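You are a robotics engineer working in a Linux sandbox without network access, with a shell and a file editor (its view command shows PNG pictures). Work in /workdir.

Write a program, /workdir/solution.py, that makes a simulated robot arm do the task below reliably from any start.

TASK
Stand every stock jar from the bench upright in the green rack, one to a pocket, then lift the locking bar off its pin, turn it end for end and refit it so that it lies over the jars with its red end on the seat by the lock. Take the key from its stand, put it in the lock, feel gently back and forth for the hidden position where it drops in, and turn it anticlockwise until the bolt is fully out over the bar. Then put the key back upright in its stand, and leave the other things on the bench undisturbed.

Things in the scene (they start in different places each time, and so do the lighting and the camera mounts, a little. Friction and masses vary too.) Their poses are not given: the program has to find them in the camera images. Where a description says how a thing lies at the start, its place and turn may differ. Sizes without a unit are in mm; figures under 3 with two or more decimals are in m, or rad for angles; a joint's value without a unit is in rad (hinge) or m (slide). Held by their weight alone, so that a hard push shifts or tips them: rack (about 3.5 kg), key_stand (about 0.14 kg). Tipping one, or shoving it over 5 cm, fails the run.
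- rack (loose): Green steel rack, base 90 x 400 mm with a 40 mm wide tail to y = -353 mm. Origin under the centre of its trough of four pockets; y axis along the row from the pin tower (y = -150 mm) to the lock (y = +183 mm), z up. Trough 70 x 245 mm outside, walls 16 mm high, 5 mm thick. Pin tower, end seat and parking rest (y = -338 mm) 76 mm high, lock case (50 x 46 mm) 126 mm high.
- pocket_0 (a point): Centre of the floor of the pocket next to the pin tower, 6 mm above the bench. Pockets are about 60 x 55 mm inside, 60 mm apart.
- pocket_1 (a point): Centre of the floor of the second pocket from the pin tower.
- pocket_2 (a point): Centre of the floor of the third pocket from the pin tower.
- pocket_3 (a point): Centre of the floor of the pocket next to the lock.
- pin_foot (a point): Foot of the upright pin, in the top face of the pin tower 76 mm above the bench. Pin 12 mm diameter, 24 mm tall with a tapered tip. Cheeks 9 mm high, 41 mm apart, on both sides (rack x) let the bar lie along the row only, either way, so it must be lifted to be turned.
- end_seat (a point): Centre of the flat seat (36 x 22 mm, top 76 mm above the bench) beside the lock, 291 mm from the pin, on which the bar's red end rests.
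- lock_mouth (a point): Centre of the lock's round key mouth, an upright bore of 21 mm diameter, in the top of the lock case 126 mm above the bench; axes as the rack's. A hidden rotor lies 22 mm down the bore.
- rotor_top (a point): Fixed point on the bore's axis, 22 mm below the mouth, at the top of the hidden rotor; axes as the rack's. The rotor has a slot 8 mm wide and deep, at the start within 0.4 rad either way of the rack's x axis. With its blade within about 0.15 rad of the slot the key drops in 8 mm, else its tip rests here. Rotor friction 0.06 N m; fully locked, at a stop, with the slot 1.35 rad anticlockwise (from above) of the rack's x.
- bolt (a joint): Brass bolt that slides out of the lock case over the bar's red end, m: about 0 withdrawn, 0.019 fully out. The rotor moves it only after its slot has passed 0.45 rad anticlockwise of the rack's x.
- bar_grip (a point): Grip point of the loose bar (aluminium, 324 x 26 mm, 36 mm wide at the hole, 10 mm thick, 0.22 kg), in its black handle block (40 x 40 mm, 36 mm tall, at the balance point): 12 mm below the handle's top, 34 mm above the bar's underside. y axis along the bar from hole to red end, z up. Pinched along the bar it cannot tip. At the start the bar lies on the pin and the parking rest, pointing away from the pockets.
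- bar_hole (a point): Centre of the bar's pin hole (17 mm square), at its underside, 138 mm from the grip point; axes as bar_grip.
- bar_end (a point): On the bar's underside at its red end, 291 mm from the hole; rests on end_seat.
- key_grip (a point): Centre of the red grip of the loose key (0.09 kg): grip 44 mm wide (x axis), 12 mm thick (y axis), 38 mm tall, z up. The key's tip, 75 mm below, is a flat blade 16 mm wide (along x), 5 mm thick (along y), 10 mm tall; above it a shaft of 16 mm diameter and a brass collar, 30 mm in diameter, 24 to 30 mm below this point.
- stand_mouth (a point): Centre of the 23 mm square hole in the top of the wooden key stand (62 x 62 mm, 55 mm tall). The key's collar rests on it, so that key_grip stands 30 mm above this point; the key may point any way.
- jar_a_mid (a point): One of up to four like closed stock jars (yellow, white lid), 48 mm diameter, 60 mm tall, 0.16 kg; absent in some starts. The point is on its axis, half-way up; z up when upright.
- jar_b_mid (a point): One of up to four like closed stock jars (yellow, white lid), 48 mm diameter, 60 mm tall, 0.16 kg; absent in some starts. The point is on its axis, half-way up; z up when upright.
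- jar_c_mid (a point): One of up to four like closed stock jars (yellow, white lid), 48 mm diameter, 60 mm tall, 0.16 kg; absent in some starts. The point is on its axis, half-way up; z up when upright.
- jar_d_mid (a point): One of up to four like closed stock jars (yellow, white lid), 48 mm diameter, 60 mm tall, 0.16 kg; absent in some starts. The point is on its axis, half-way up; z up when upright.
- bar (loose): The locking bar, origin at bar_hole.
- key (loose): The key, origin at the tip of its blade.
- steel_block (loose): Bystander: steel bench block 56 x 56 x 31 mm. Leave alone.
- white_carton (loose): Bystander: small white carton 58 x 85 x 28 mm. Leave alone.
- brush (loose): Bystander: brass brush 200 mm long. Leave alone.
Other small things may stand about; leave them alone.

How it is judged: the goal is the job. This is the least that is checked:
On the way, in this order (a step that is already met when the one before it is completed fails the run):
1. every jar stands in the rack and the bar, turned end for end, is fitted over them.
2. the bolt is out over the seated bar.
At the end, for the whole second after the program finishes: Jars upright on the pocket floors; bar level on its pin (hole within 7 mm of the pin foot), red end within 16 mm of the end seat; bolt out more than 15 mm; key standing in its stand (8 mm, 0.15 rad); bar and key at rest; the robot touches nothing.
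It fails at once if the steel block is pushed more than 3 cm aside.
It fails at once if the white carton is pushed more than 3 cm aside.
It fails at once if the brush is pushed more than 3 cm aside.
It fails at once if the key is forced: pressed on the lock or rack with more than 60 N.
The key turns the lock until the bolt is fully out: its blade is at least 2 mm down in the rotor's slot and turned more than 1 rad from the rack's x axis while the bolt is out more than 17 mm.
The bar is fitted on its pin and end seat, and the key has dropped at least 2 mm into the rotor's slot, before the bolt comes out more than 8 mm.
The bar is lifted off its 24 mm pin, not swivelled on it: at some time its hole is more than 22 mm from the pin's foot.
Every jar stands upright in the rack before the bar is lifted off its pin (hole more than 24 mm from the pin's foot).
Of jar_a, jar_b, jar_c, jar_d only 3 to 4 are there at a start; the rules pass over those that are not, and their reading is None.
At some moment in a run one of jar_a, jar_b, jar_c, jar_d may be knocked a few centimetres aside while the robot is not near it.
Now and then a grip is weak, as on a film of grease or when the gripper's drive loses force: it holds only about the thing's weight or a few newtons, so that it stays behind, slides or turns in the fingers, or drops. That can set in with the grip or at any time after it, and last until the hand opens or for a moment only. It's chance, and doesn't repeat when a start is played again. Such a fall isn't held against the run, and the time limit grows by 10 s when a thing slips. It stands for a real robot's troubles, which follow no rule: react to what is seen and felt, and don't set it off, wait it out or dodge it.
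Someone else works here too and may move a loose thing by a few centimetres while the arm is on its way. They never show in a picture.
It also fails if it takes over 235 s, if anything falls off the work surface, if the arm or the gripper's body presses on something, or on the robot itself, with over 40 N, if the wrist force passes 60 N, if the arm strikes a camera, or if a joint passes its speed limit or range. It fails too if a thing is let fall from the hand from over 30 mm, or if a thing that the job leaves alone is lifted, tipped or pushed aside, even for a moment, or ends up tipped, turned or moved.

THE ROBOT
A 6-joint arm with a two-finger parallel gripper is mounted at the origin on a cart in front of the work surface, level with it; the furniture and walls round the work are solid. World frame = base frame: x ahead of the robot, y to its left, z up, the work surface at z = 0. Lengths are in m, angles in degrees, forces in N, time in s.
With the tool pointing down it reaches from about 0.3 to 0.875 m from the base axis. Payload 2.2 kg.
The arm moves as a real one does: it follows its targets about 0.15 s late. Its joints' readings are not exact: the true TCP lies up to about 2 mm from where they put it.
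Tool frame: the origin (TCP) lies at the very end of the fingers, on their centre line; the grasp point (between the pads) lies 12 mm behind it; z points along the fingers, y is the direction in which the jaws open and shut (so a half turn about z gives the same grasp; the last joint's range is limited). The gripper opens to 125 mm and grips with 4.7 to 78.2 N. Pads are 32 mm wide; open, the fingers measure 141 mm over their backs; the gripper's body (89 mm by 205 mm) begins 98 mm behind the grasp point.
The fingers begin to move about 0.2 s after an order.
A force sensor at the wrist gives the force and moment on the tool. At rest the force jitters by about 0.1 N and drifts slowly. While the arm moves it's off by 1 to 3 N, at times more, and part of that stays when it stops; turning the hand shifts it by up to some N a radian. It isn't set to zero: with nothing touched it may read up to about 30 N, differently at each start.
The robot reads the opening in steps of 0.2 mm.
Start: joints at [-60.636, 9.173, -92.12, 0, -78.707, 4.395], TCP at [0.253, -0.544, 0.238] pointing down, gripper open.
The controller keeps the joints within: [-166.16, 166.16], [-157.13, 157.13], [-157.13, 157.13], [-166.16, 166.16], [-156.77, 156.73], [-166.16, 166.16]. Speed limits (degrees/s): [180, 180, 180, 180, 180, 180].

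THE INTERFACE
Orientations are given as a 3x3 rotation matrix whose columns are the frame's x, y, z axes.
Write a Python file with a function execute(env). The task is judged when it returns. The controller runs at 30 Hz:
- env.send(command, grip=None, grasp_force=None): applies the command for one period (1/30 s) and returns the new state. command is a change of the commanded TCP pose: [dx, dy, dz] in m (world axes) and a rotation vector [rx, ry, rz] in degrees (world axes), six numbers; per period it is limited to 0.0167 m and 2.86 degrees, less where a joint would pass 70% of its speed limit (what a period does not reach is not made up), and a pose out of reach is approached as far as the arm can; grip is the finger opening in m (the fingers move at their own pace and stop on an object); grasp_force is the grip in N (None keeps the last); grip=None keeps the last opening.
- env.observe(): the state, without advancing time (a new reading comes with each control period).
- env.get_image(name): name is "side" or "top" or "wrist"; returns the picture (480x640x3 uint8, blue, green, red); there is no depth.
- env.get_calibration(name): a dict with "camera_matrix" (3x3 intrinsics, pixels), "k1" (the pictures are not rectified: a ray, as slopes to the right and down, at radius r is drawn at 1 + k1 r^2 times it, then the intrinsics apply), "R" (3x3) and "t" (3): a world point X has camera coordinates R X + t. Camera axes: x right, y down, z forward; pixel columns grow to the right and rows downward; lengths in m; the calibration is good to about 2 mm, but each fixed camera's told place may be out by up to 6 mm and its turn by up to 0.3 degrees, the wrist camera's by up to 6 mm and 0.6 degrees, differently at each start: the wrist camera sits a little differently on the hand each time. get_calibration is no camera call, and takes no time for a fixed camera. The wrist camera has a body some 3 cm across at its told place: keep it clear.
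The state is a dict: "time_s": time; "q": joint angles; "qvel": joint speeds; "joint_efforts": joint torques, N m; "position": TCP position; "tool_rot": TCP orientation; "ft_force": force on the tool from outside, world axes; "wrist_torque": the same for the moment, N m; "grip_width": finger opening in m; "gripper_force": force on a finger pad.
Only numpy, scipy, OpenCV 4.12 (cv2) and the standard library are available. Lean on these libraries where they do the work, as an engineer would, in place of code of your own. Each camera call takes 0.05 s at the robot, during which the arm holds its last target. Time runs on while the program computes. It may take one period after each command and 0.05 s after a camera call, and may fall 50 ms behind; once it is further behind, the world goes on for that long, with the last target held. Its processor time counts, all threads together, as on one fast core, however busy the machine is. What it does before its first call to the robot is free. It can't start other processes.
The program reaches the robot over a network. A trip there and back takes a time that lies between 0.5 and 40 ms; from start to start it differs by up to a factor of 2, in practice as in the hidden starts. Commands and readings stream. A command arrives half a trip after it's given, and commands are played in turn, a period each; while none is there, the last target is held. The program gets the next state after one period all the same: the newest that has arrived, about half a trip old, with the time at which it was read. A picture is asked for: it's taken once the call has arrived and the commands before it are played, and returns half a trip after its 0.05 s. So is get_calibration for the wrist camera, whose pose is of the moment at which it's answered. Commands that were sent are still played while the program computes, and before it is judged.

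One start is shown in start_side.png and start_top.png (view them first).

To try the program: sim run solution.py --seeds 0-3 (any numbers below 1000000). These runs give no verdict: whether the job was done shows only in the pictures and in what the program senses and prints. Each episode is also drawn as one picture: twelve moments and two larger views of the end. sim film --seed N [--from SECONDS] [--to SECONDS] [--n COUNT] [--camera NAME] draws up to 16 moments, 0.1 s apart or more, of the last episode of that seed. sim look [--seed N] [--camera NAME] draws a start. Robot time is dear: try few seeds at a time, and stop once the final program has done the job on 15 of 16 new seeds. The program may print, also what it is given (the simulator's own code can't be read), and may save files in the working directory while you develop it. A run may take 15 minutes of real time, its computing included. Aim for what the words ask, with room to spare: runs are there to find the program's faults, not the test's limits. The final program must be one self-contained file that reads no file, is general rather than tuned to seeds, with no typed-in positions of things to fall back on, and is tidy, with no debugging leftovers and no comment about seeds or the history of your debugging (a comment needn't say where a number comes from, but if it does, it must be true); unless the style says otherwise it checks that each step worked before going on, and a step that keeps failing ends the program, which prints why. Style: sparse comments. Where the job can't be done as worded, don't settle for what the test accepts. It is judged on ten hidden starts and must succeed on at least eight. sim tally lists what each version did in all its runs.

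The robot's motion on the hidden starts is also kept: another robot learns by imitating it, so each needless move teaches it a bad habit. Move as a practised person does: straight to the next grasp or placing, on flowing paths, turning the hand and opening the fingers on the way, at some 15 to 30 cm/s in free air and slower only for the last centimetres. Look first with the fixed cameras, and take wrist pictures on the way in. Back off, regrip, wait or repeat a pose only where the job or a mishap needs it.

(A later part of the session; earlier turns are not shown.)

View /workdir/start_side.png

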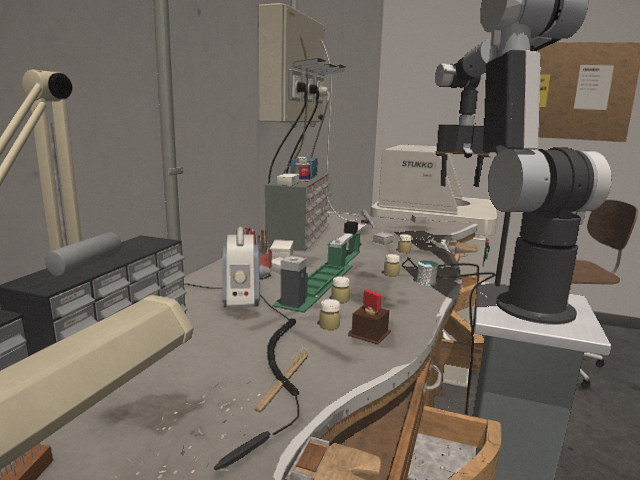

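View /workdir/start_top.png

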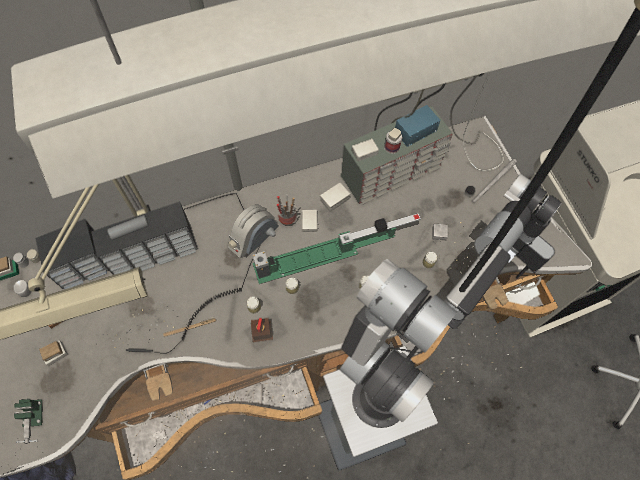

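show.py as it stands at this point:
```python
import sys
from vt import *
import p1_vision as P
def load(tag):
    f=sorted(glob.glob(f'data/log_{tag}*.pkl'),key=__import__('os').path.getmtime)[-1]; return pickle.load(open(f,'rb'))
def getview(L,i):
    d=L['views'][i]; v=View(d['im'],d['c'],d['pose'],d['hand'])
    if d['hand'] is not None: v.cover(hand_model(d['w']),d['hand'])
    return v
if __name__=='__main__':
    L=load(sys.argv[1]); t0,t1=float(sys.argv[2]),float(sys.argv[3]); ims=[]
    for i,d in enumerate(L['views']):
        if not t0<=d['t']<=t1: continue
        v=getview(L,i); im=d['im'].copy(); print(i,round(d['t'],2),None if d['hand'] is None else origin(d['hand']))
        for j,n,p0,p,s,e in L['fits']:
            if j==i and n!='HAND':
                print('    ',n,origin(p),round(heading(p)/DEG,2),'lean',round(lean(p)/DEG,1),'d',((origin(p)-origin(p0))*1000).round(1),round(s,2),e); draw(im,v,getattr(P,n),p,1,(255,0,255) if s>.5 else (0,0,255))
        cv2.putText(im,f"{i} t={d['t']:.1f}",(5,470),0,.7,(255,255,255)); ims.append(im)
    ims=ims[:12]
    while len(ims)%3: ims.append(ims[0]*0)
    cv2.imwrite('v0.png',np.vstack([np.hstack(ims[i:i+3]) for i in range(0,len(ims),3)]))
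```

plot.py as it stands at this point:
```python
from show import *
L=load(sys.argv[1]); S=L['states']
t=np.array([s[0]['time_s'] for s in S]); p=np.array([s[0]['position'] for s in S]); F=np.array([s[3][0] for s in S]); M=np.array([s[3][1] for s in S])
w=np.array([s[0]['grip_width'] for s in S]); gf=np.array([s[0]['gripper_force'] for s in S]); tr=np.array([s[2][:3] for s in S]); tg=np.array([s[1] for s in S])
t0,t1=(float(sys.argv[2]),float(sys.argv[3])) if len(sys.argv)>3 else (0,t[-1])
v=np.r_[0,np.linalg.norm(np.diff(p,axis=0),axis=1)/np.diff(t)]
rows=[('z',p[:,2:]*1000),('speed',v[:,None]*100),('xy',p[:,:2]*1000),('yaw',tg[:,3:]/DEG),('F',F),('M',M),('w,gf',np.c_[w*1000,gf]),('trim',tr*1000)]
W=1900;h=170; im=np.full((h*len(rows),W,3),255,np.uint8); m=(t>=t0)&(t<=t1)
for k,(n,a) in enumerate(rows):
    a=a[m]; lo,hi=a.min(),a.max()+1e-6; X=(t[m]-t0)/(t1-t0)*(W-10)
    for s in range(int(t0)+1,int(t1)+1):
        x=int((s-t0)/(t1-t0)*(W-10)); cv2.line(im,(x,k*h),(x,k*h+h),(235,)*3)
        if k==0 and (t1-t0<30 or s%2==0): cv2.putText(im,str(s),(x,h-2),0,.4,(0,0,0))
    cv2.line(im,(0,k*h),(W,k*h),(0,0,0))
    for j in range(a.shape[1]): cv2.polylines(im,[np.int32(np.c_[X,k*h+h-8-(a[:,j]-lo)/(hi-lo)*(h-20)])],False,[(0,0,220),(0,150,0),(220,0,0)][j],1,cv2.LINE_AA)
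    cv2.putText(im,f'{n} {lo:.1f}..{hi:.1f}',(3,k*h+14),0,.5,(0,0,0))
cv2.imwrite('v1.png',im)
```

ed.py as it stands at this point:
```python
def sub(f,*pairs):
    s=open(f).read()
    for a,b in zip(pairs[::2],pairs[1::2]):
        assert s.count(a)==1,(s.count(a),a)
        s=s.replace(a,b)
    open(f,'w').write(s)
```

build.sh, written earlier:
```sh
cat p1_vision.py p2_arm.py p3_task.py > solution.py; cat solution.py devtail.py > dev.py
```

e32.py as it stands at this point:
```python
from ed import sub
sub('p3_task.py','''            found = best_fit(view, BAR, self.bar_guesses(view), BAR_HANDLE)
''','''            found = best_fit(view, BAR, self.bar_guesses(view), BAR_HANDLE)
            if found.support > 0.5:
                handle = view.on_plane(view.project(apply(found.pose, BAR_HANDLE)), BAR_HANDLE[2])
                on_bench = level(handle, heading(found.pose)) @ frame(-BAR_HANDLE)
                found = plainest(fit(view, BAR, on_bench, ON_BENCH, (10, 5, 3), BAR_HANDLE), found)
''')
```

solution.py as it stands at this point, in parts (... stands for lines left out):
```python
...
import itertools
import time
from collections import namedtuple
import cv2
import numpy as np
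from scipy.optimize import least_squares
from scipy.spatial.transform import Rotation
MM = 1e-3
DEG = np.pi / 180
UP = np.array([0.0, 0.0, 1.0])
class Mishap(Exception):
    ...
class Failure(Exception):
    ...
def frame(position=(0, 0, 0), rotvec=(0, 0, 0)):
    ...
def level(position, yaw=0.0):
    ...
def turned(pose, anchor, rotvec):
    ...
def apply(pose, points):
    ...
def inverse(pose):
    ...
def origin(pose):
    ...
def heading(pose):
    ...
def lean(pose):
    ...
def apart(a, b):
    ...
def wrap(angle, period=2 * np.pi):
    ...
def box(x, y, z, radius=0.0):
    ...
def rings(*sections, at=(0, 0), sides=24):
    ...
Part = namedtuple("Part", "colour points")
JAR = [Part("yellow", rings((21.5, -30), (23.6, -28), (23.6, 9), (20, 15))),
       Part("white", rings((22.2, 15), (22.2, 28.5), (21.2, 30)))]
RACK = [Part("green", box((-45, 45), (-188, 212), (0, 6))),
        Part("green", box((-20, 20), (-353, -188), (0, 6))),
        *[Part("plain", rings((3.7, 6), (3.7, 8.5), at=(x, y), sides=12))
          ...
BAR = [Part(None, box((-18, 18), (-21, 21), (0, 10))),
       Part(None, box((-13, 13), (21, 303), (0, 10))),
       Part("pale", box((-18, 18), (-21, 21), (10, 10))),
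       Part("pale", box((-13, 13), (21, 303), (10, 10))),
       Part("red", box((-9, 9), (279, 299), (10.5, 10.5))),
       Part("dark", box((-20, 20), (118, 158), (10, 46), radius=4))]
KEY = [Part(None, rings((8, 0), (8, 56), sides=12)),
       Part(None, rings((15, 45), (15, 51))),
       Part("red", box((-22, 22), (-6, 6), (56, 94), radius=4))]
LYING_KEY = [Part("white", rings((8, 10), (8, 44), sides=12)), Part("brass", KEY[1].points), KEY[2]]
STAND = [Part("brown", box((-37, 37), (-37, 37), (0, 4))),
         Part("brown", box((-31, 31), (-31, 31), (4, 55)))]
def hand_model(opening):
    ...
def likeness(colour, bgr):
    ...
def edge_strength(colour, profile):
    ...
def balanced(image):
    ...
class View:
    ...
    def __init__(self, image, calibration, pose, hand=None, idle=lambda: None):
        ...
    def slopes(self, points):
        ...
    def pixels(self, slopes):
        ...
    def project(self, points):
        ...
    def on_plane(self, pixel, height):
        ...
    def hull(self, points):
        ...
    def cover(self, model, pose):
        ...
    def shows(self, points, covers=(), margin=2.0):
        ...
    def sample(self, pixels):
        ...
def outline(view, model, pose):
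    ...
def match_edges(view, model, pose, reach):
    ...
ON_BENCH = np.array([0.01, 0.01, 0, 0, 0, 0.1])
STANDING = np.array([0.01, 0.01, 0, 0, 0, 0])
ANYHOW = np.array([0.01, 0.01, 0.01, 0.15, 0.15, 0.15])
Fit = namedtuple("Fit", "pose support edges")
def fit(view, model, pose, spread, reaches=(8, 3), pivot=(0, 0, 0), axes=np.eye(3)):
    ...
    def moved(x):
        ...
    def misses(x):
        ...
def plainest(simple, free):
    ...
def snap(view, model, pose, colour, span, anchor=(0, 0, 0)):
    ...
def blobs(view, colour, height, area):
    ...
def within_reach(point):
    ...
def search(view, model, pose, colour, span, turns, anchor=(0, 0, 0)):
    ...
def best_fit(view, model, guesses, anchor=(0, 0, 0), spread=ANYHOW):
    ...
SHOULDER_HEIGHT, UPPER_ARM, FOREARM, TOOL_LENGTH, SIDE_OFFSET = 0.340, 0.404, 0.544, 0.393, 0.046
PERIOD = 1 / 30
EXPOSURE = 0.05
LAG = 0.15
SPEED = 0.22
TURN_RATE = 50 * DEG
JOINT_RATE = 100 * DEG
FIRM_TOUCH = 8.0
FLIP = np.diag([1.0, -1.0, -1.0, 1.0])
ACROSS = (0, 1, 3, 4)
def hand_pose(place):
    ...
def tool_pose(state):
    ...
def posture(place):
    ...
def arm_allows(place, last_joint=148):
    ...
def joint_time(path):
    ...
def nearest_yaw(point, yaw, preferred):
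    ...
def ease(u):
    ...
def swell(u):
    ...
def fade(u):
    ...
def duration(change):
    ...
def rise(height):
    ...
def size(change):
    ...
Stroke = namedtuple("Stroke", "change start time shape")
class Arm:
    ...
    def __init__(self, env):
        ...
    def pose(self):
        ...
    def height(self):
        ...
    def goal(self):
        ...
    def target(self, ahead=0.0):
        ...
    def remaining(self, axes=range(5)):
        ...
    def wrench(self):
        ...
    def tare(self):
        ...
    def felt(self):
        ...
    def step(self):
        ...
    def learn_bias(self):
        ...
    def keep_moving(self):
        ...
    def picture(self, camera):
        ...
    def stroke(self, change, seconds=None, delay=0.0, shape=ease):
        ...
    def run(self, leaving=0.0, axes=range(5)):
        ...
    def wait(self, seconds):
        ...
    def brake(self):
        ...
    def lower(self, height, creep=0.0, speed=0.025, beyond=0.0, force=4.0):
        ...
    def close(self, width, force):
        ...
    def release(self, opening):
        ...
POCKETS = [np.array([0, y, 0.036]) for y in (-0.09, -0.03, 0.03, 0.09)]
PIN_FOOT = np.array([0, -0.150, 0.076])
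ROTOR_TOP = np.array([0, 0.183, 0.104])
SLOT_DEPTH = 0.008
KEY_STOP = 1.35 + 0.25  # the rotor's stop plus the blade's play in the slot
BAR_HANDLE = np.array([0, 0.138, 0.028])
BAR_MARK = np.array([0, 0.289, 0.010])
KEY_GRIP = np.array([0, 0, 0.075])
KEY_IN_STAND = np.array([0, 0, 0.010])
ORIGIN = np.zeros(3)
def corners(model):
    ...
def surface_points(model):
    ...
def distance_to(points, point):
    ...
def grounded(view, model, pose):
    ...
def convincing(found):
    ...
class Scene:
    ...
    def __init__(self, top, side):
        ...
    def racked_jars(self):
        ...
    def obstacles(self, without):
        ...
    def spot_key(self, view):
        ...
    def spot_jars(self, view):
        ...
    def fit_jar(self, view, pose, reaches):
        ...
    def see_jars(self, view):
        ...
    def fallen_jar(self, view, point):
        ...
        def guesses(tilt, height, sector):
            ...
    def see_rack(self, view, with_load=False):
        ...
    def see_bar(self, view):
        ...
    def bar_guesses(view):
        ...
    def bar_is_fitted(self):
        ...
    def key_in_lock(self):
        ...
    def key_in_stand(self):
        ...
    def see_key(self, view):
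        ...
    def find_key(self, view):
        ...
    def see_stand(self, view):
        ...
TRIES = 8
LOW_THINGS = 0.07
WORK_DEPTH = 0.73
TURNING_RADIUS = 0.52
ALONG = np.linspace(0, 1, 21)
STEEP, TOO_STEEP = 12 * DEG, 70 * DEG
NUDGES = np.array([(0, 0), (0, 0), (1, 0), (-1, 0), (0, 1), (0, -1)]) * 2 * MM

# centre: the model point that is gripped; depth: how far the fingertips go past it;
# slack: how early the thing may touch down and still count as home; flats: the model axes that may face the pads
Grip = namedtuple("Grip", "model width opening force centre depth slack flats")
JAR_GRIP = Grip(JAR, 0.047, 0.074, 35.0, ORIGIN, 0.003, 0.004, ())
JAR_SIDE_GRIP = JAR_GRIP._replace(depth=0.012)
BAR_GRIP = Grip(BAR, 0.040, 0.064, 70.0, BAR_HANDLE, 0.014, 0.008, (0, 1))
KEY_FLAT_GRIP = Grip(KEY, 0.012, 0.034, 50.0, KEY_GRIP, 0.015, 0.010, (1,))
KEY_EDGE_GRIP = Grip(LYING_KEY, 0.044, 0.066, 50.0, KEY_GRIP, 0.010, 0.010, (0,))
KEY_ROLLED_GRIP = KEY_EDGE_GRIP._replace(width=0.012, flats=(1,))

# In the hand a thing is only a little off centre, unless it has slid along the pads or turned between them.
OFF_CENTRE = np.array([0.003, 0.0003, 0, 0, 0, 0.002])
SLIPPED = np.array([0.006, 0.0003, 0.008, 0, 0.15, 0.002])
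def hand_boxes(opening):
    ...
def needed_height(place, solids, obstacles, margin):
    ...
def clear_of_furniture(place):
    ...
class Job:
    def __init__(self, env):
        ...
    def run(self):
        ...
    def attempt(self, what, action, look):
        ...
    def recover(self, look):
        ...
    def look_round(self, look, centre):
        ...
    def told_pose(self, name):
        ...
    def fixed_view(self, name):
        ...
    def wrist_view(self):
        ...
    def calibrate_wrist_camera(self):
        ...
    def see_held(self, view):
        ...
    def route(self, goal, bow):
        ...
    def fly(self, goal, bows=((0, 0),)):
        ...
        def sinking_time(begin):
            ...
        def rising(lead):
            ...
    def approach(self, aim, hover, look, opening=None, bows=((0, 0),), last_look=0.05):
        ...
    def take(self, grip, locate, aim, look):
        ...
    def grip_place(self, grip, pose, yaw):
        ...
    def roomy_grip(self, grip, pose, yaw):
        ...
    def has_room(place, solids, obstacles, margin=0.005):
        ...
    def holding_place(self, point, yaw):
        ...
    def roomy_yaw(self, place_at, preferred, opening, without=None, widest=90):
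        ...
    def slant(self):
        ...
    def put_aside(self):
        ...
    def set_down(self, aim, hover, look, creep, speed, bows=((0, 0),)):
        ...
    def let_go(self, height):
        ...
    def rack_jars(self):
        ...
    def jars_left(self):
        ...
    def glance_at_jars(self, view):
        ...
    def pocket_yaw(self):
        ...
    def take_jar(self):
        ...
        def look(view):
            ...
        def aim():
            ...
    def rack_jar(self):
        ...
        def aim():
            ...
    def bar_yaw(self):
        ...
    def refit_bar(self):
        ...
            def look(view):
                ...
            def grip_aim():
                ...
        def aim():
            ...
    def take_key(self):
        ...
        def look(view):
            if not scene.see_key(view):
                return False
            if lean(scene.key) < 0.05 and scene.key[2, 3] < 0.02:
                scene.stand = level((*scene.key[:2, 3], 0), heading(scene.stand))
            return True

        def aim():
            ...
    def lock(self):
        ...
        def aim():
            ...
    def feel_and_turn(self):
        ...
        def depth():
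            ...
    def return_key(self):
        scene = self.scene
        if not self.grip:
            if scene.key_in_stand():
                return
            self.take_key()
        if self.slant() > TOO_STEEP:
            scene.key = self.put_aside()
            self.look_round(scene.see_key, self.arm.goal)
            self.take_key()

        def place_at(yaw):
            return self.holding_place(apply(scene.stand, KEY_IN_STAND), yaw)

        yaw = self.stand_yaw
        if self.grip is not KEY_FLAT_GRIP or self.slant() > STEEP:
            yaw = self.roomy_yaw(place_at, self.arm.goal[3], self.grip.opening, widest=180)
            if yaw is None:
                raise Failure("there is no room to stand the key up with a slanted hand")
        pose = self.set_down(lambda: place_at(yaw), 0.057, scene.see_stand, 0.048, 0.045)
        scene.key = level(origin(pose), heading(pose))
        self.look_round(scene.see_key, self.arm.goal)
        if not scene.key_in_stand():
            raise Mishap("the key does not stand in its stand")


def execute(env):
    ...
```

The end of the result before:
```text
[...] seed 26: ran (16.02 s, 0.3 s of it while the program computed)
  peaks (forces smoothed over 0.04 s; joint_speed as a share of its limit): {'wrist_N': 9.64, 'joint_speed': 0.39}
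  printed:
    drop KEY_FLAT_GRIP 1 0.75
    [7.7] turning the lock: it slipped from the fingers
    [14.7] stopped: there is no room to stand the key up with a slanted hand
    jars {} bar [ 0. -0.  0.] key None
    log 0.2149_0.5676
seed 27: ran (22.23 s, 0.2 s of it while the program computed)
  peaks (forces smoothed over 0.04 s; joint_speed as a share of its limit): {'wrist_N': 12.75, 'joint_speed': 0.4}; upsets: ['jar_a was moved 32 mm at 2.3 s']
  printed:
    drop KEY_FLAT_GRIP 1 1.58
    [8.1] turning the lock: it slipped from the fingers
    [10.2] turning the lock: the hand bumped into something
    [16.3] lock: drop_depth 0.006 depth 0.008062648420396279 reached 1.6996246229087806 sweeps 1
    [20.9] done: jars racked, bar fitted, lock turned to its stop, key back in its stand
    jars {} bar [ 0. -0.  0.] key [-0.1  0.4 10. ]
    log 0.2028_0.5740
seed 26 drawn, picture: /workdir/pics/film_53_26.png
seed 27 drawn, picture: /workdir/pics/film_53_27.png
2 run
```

```bash
cd /workdir && python3 show.py 0.2028 8 13 | cut -c1-130 | grep -v ' 0\.[0-4][0-9]* [0-9]*$'; python3 plot.py 0.2028 7.5 13;  python3 show.py 0.2149 8 15 | cut -c1-130| grep -v ' 0\.[0-4][0-9]* [0-9]*$'
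```

View /workdir/v0.png

View /workdir/v1.png

```text
7 8.94 [0.5593 0.2817 0.2085]
     KEY [0.5602 0.2811 0.096 ] 171.03 lean 7.3 d [-4.3 -5.9 -8. ] 1.0 60
8 9.06 [0.5603 0.2819 0.2179]
     LYING_KEY [0.5602 0.281  0.0951] 171.17 lean 7.4 d [ 0.1 -0.1 -1. ] 0.93 82
9 9.24 [0.5597 0.2827 0.2191]
     LYING_KEY [0.56   0.2809 0.0944] 171.22 lean 7.5 d [-0.2 -0.1 -0.7] 0.9 80
10 10.93 [0.561  0.2899 0.1814]
     KEY [0.5617 0.2897 0.1216] 171.25 lean 0.5 d [0.3 0.  0. ] 1.0 18
     KEY [0.561  0.2898 0.1243] 171.26 lean 1.0 d [-0.4  0.1  2.7] 1.0 17
     RACK [0.5636 0.1002 0.    ] 0.78 lean 0.0 d [0.2 1.3 0. ] 0.65 192
11 11.42 [0.5611 0.2884 0.2034]
     KEY [0.5627 0.2883 0.1435] 166.57 lean 0.3 d [ 1.  -0.2  0. ] 1.0 18
     KEY [0.5637 0.288  0.1408] 166.57 lean 1.9 d [ 2.  -0.4 -2.8] 1.0 18
     RACK [0.5637 0.1001 0.    ] 0.78 lean 0.0 d [ 0.1 -0.1  0. ] 0.62 189
6 8.47 [0.5144 0.3286 0.2394]
     LYING_KEY [0.4351 0.4206 0.0253] 30.8 lean 103.9 d [-1.5 -0.1  5.3] 0.92 74
7 9.54 [0.4931 0.3423 0.182 ]
     LYING_KEY [0.4376 0.4219 0.0264] 31.12 lean 107.2 d [ 1.3  1.9 -3.1] 0.77 103
8 9.93 [0.4781 0.3523 0.1203]
     LYING_KEY [0.4389 0.421  0.0295] 28.2 lean 107.8 d [-1.   1.2 -6.4] 0.8 110
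9 11.15 [0.4712 0.3538 0.0188]
     LYING_KEY [0.4364 0.4178 0.046 ] 28.21 lean 105.8 d [-0.4 -0.5  0. ] 0.54 64
     LYING_KEY [0.4344 0.4207 0.0356] 28.94 lean 101.6 d [ -2.3   2.4 -10.4] 0.64 84
10 11.63 [0.4719 0.359  0.0438]
     LYING_KEY [0.4254 0.4218 0.0425] 36.64 lean 88.2 d [ 0.   0.1 -0. ] 0.71 84
     LYING_KEY [0.4254 0.4218 0.0418] 36.64 lean 88.0 d [ 0.   0.1 -0.7] 0.69 83
11 12.92 [0.4726 0.3554 0.0118]
     LYING_KEY [0.4311 0.4127 0.0218] 36.03 lean 101.0 d [-7.2 -4.   1.8] 0.75 123
12 13.57 [0.4701 0.3565 0.0704]
     LYING_KEY [0.4319 0.4133 0.0235] 35.65 lean 102.6 d [ 0.8  0.9 -1. ] 0.75 124
13 13.95 [0.472  0.3521 0.0617]
     LYING_KEY [0.4315 0.4127 0.0265] 35.51 lean 105.1 d [-0.5 -0.4  0.7] 0.81 128
```

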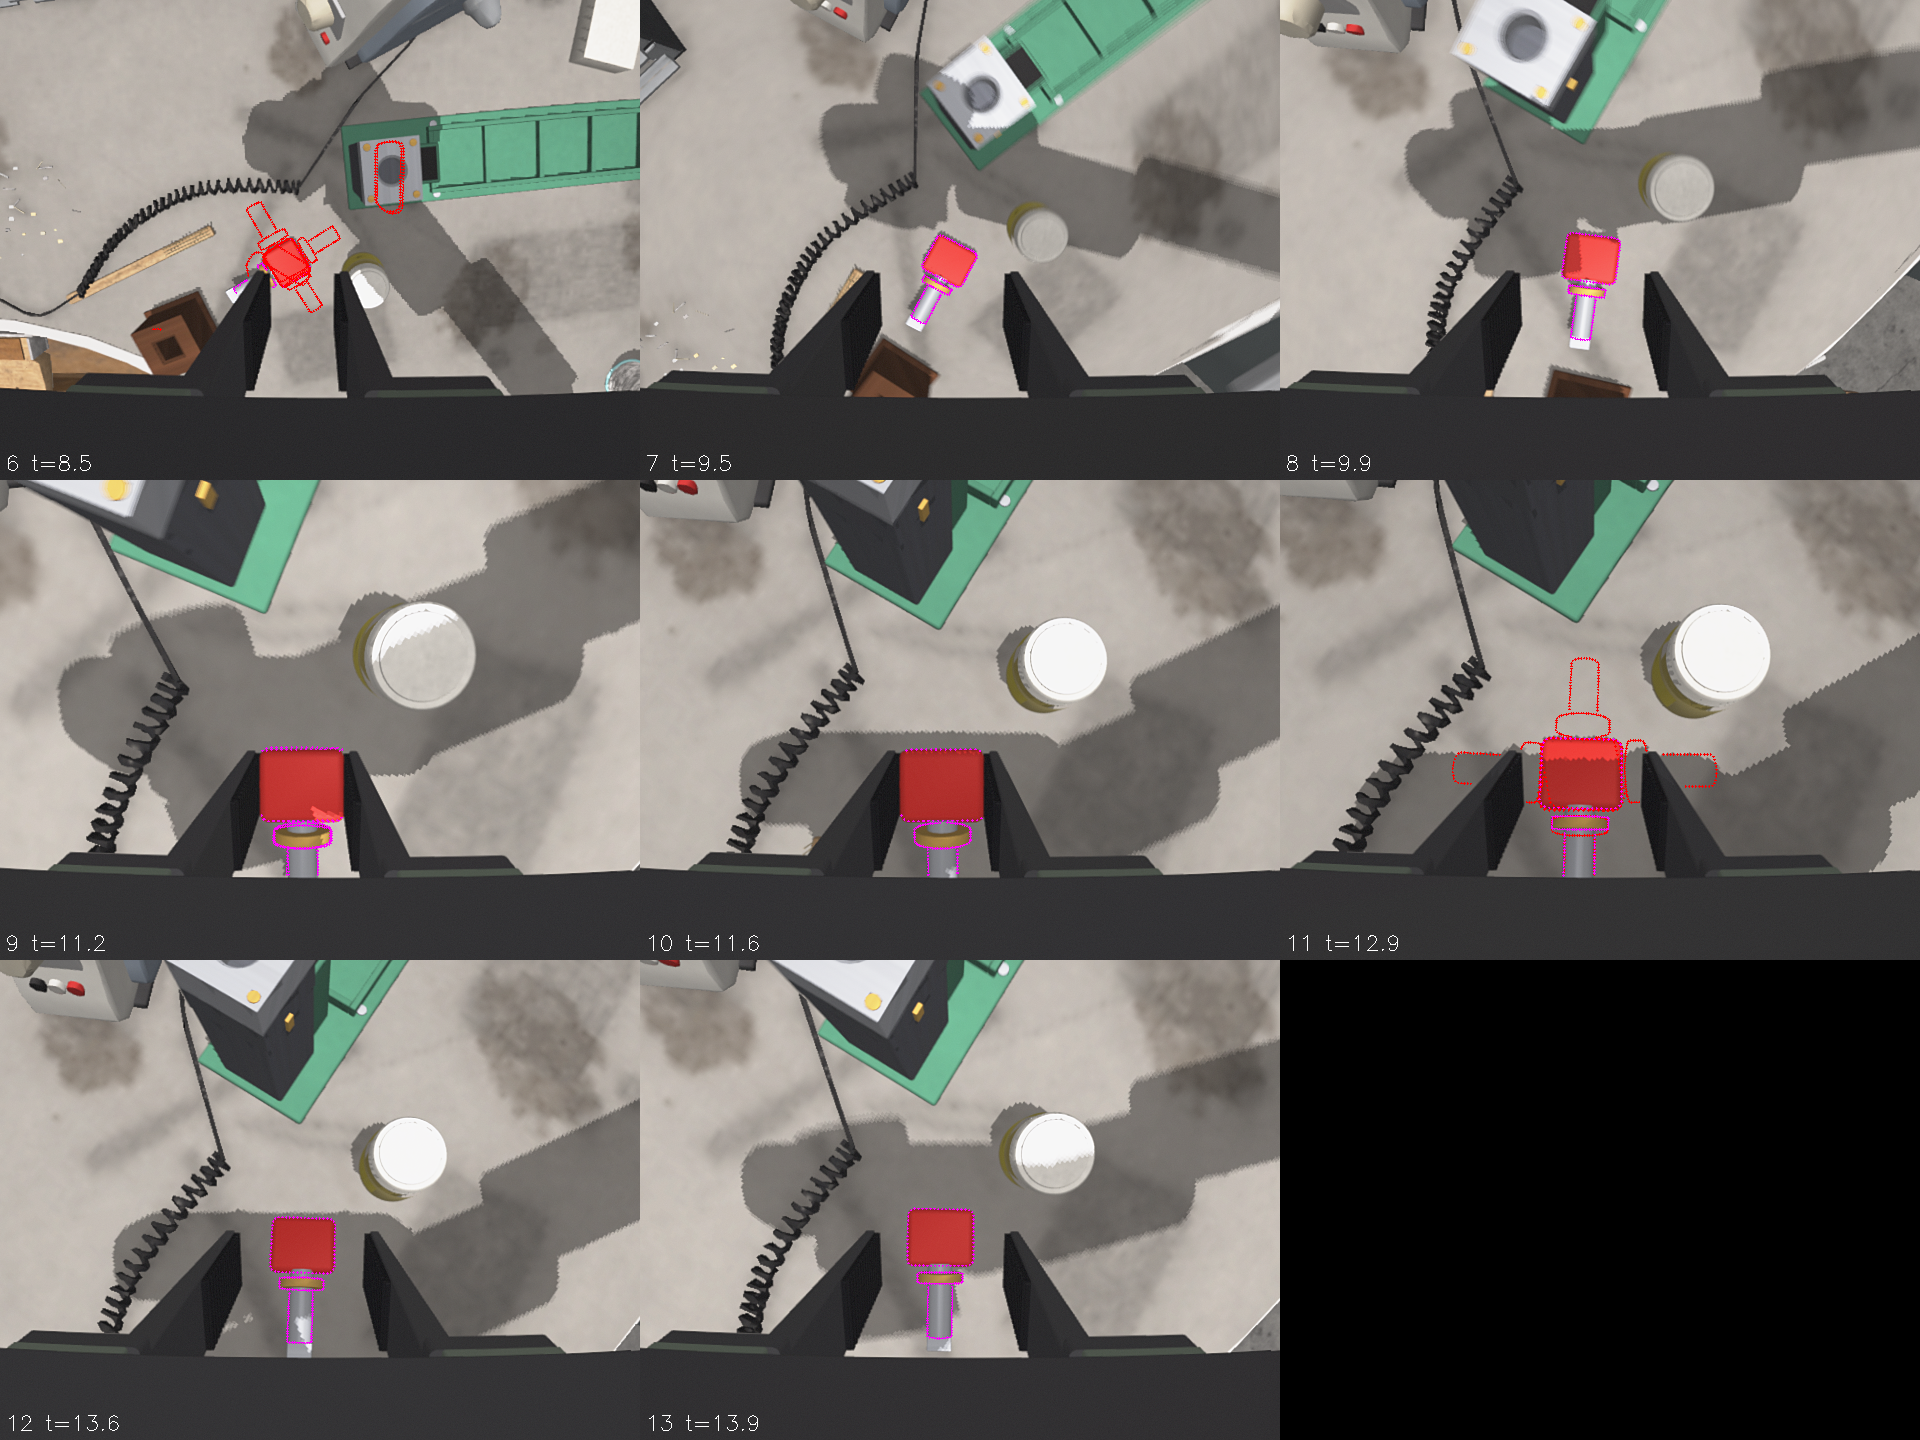

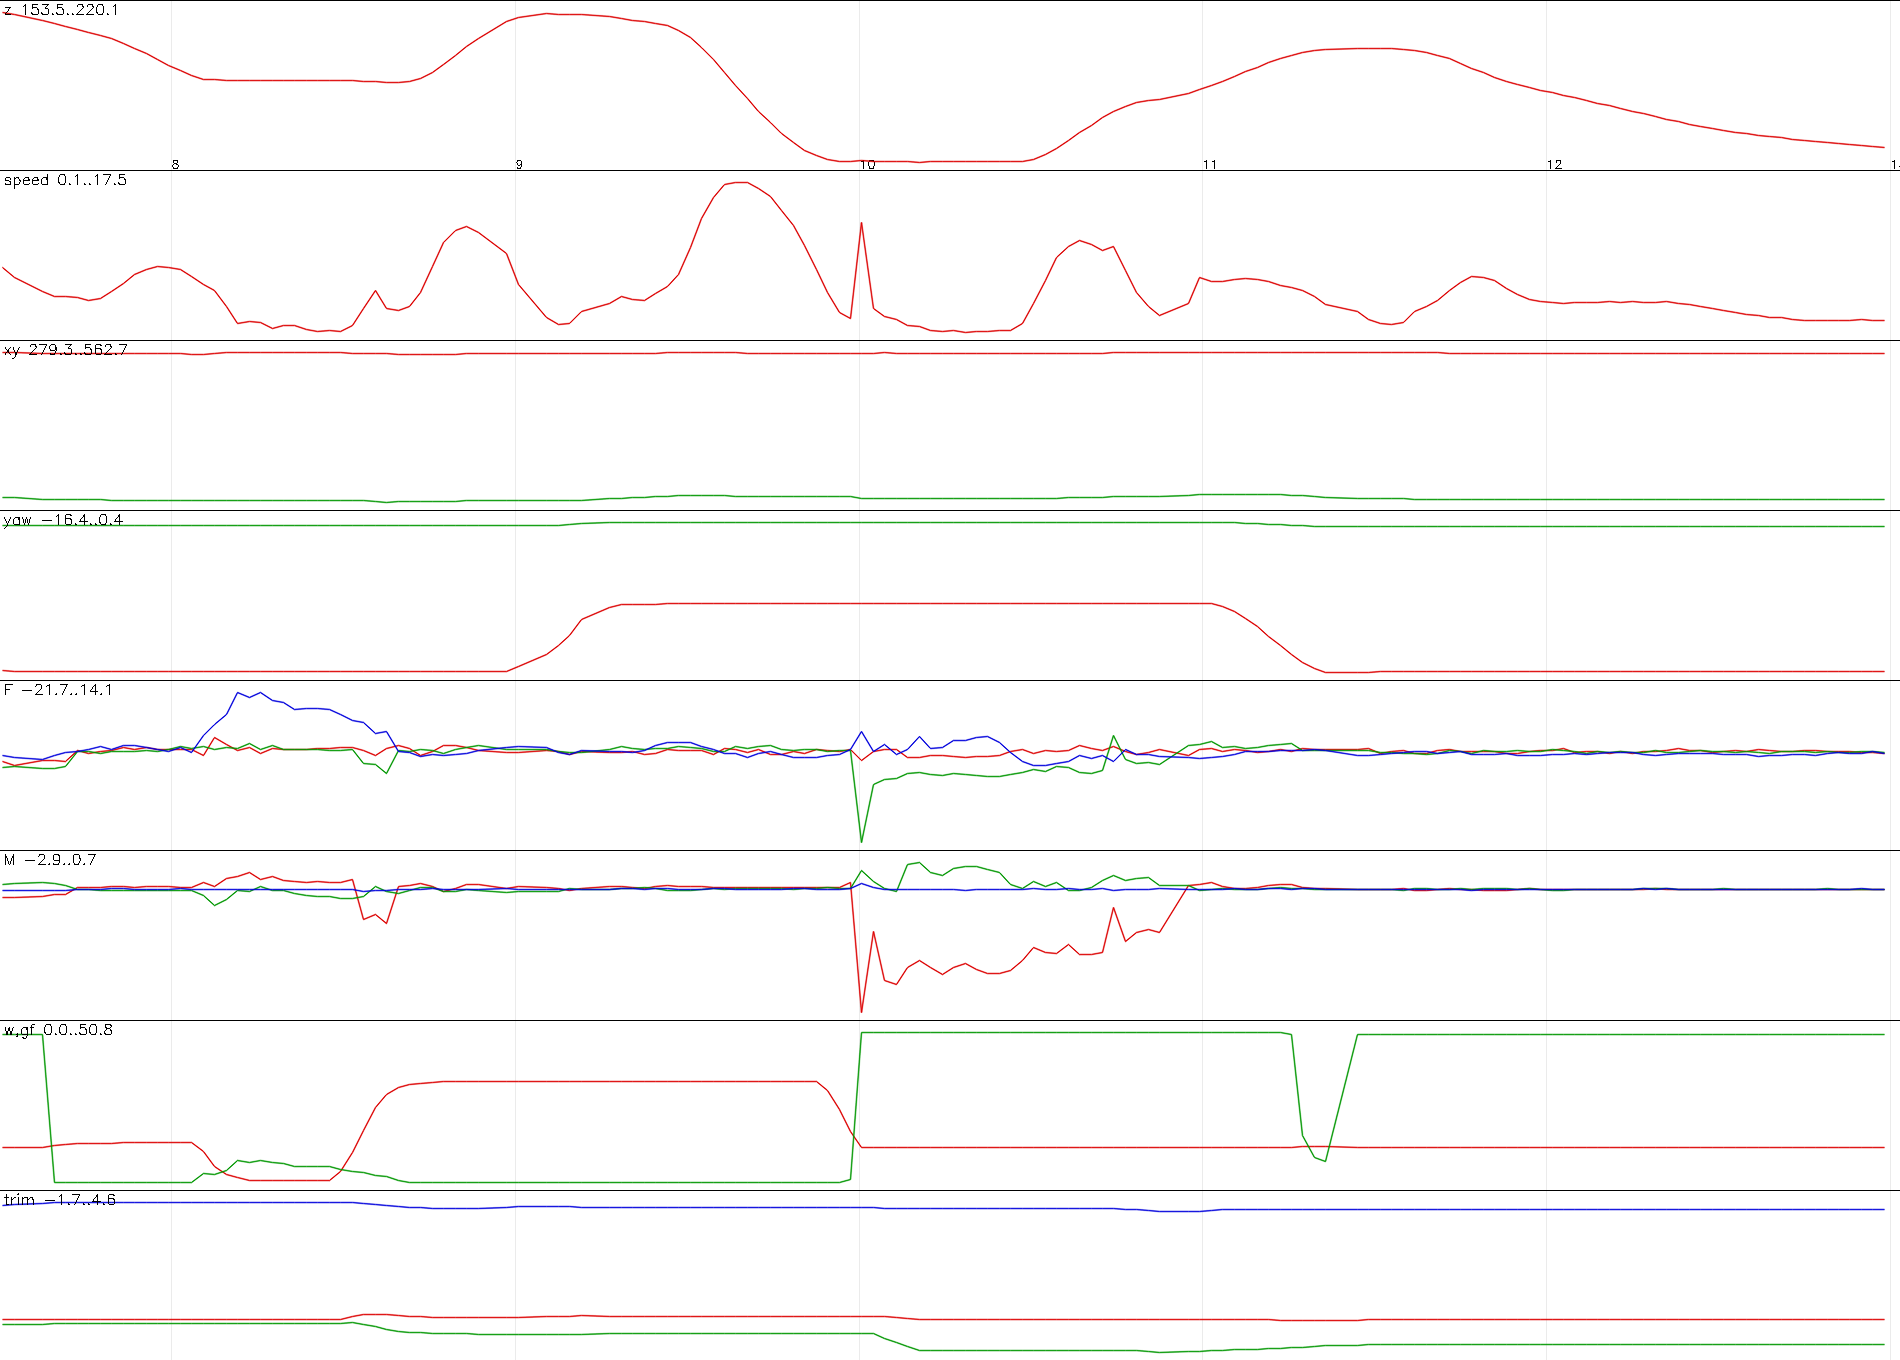

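```bash
cd /workdir && cat > e35.py <<'E'
from ed import sub
sub('p3_task.py','Grip(KEY, 0.012, 0.034,','Grip(KEY, 0.012, 0.044,',
'''            if lean(scene.key) < 0.05 and scene.key[2, 3] < 0.02:
''','''            if scene.key_in_lock():
                # It leans in the bore, and the pads will straighten it.
                scene.key = level((*apply(scene.rack, ROTOR_TOP)[:2], scene.key[2, 3]), heading(scene.key))
            elif lean(scene.key) < 0.05 and scene.key[2, 3] < 0.02:
''',
'''        if self.slant() > TOO_STEEP:
            scene.key = self.put_aside()
            self.look_round(scene.see_key, self.arm.goal)
            self.take_key()

''','''
''',
'''            if yaw is None:
                raise Failure("there is no room to stand the key up with a slanted hand")
''','''            if yaw is None or self.slant() > TOO_STEEP:
                scene.key = self.put_aside()
                raise Mishap("the key cannot be stood up as it was held")
''')
E
python3 e35.py; sh build.sh; echo '{"kind":"KEY_FLAT_GRIP","nth":[1],"delay":[0.65,1.3],"steps":"jlk","salt":2,"cap":90}' > drop.json && sim run drop.py --seeds 29-31 2>&1 | tail -60
```

```text
  printed:
    drop KEY_FLAT_GRIP 1 1.26
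    [17.6] racking a jar: the hand bumped into something
    Traceback (most recent call last):
      File "/workdir/drop.py", line 1511, in execute
        _execute(env)
        ~~~~~~~~^^^^^
      File "/workdir/drop.py", line 1479, in execute
        Job(env).run()
        ~~~~~~~~~~~~^^
      File "/workdir/drop.py", line 1549, in _run
        if 'j' in CFG['steps']: self.rack_jars()
                                ~~~~~~~~~~~~~~^^
      File "/workdir/drop.py", line 1227, in rack_jars
        self.attempt("racking a jar", self.rack_jar, self.glance_at_jars)
        ~~~~~~~~~~~~^^^^^^^^^^^^^^^^^^^^^^^^^^^^^^^^^^^^^^^^^^^^^^^^^^^^^
      File "/workdir/drop.py", line 948, in attempt
        self.recover(look)
        ~~~~~~~~~~~~^^^^^^
      File "/workdir/drop.py", line 962, in recover
        arm.run()
        ~~~~~~~^^
      File "/workdir/drop.py", line 560, in run
        self.step()
        ~~~~~~~~~^^
      File "/workdir/drop.py", line 1502, in _astep
        try: _step(self)
             ~~~~~^^^^^^
      File "/workdir/drop.py", line 514, in step
        self.state = self.env.send([*change[:3], *turn.as_rotvec(degrees=True)],
                     ~~~~~~~~~~~~~^^^^^^^^^^^^^^^^^^^^^^^^^^^^^^^^^^^^^^^^^^^^^^
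      File "/workdir/drop.py", line 1544, in send
        return s.env.send(c,grip=grip,grasp_force=grasp_force)
               ~~~~~~~~~~^^^^^^^^^^^^^^^^^^^^^^^^^^^^^^^^^^^^^
    Over: ended
    
    log 0.2295_0.5855
seed 30: ran (28.91 s, 1.52 s of it while the program computed)
  peaks (forces smoothed over 0.04 s; joint_speed as a share of its limit): {'wrist_N': 5.28, 'joint_speed': 0.29}
  printed:
    drop KEY_FLAT_GRIP 1 1.05
    [26.7] turning the lock: it slipped from the fingers
    [27.6] stopped: a fallen thing lies where the hand has no room to grip it
    jars {0: array([ 0.2, -0.2]), 1: array([ 0.6, -0. ]), 2: array([0.5, 0.2])} bar [0. 0. 0.] key [ 51.5 -82.2  40.6]
    log 0.2124_0.5797
seed 31: ran (45.06 s, 0.59 s of it while the program computed)
  peaks (forces smoothed over 0.04 s; joint_speed as a share of its limit): {'wrist_N': 5.64, 'joint_speed': 0.27}; upsets: ['jar_a was moved 18 mm at 10.1 s', 'jar_d knocked at 30.7 s']
  printed:
    drop KEY_FLAT_GRIP 1 0.72
    [3.6] racking a jar: it slipped from the fingers
    [30.2] turning the lock: it slipped from the fingers
    [43.7] stopped: a thing that was dropped or moved cannot be found
    jars {0: array([0.8, 0.1]), 1: array([0.6, 0.3]), 3: array([1.1, 0.5]), 2: array([ 1.1, -0. ])} bar [-0. -0.  0.] key [110.4 -63.5  10. ]
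    log 0.2317_0.5472
seed 29 drawn, picture: /workdir/pics/film_56_29.png
seed 30 drawn, picture: /workdir/pics/film_56_30.png
seed 31 drawn, picture: /workdir/pics/film_56_31.png
3 run
```

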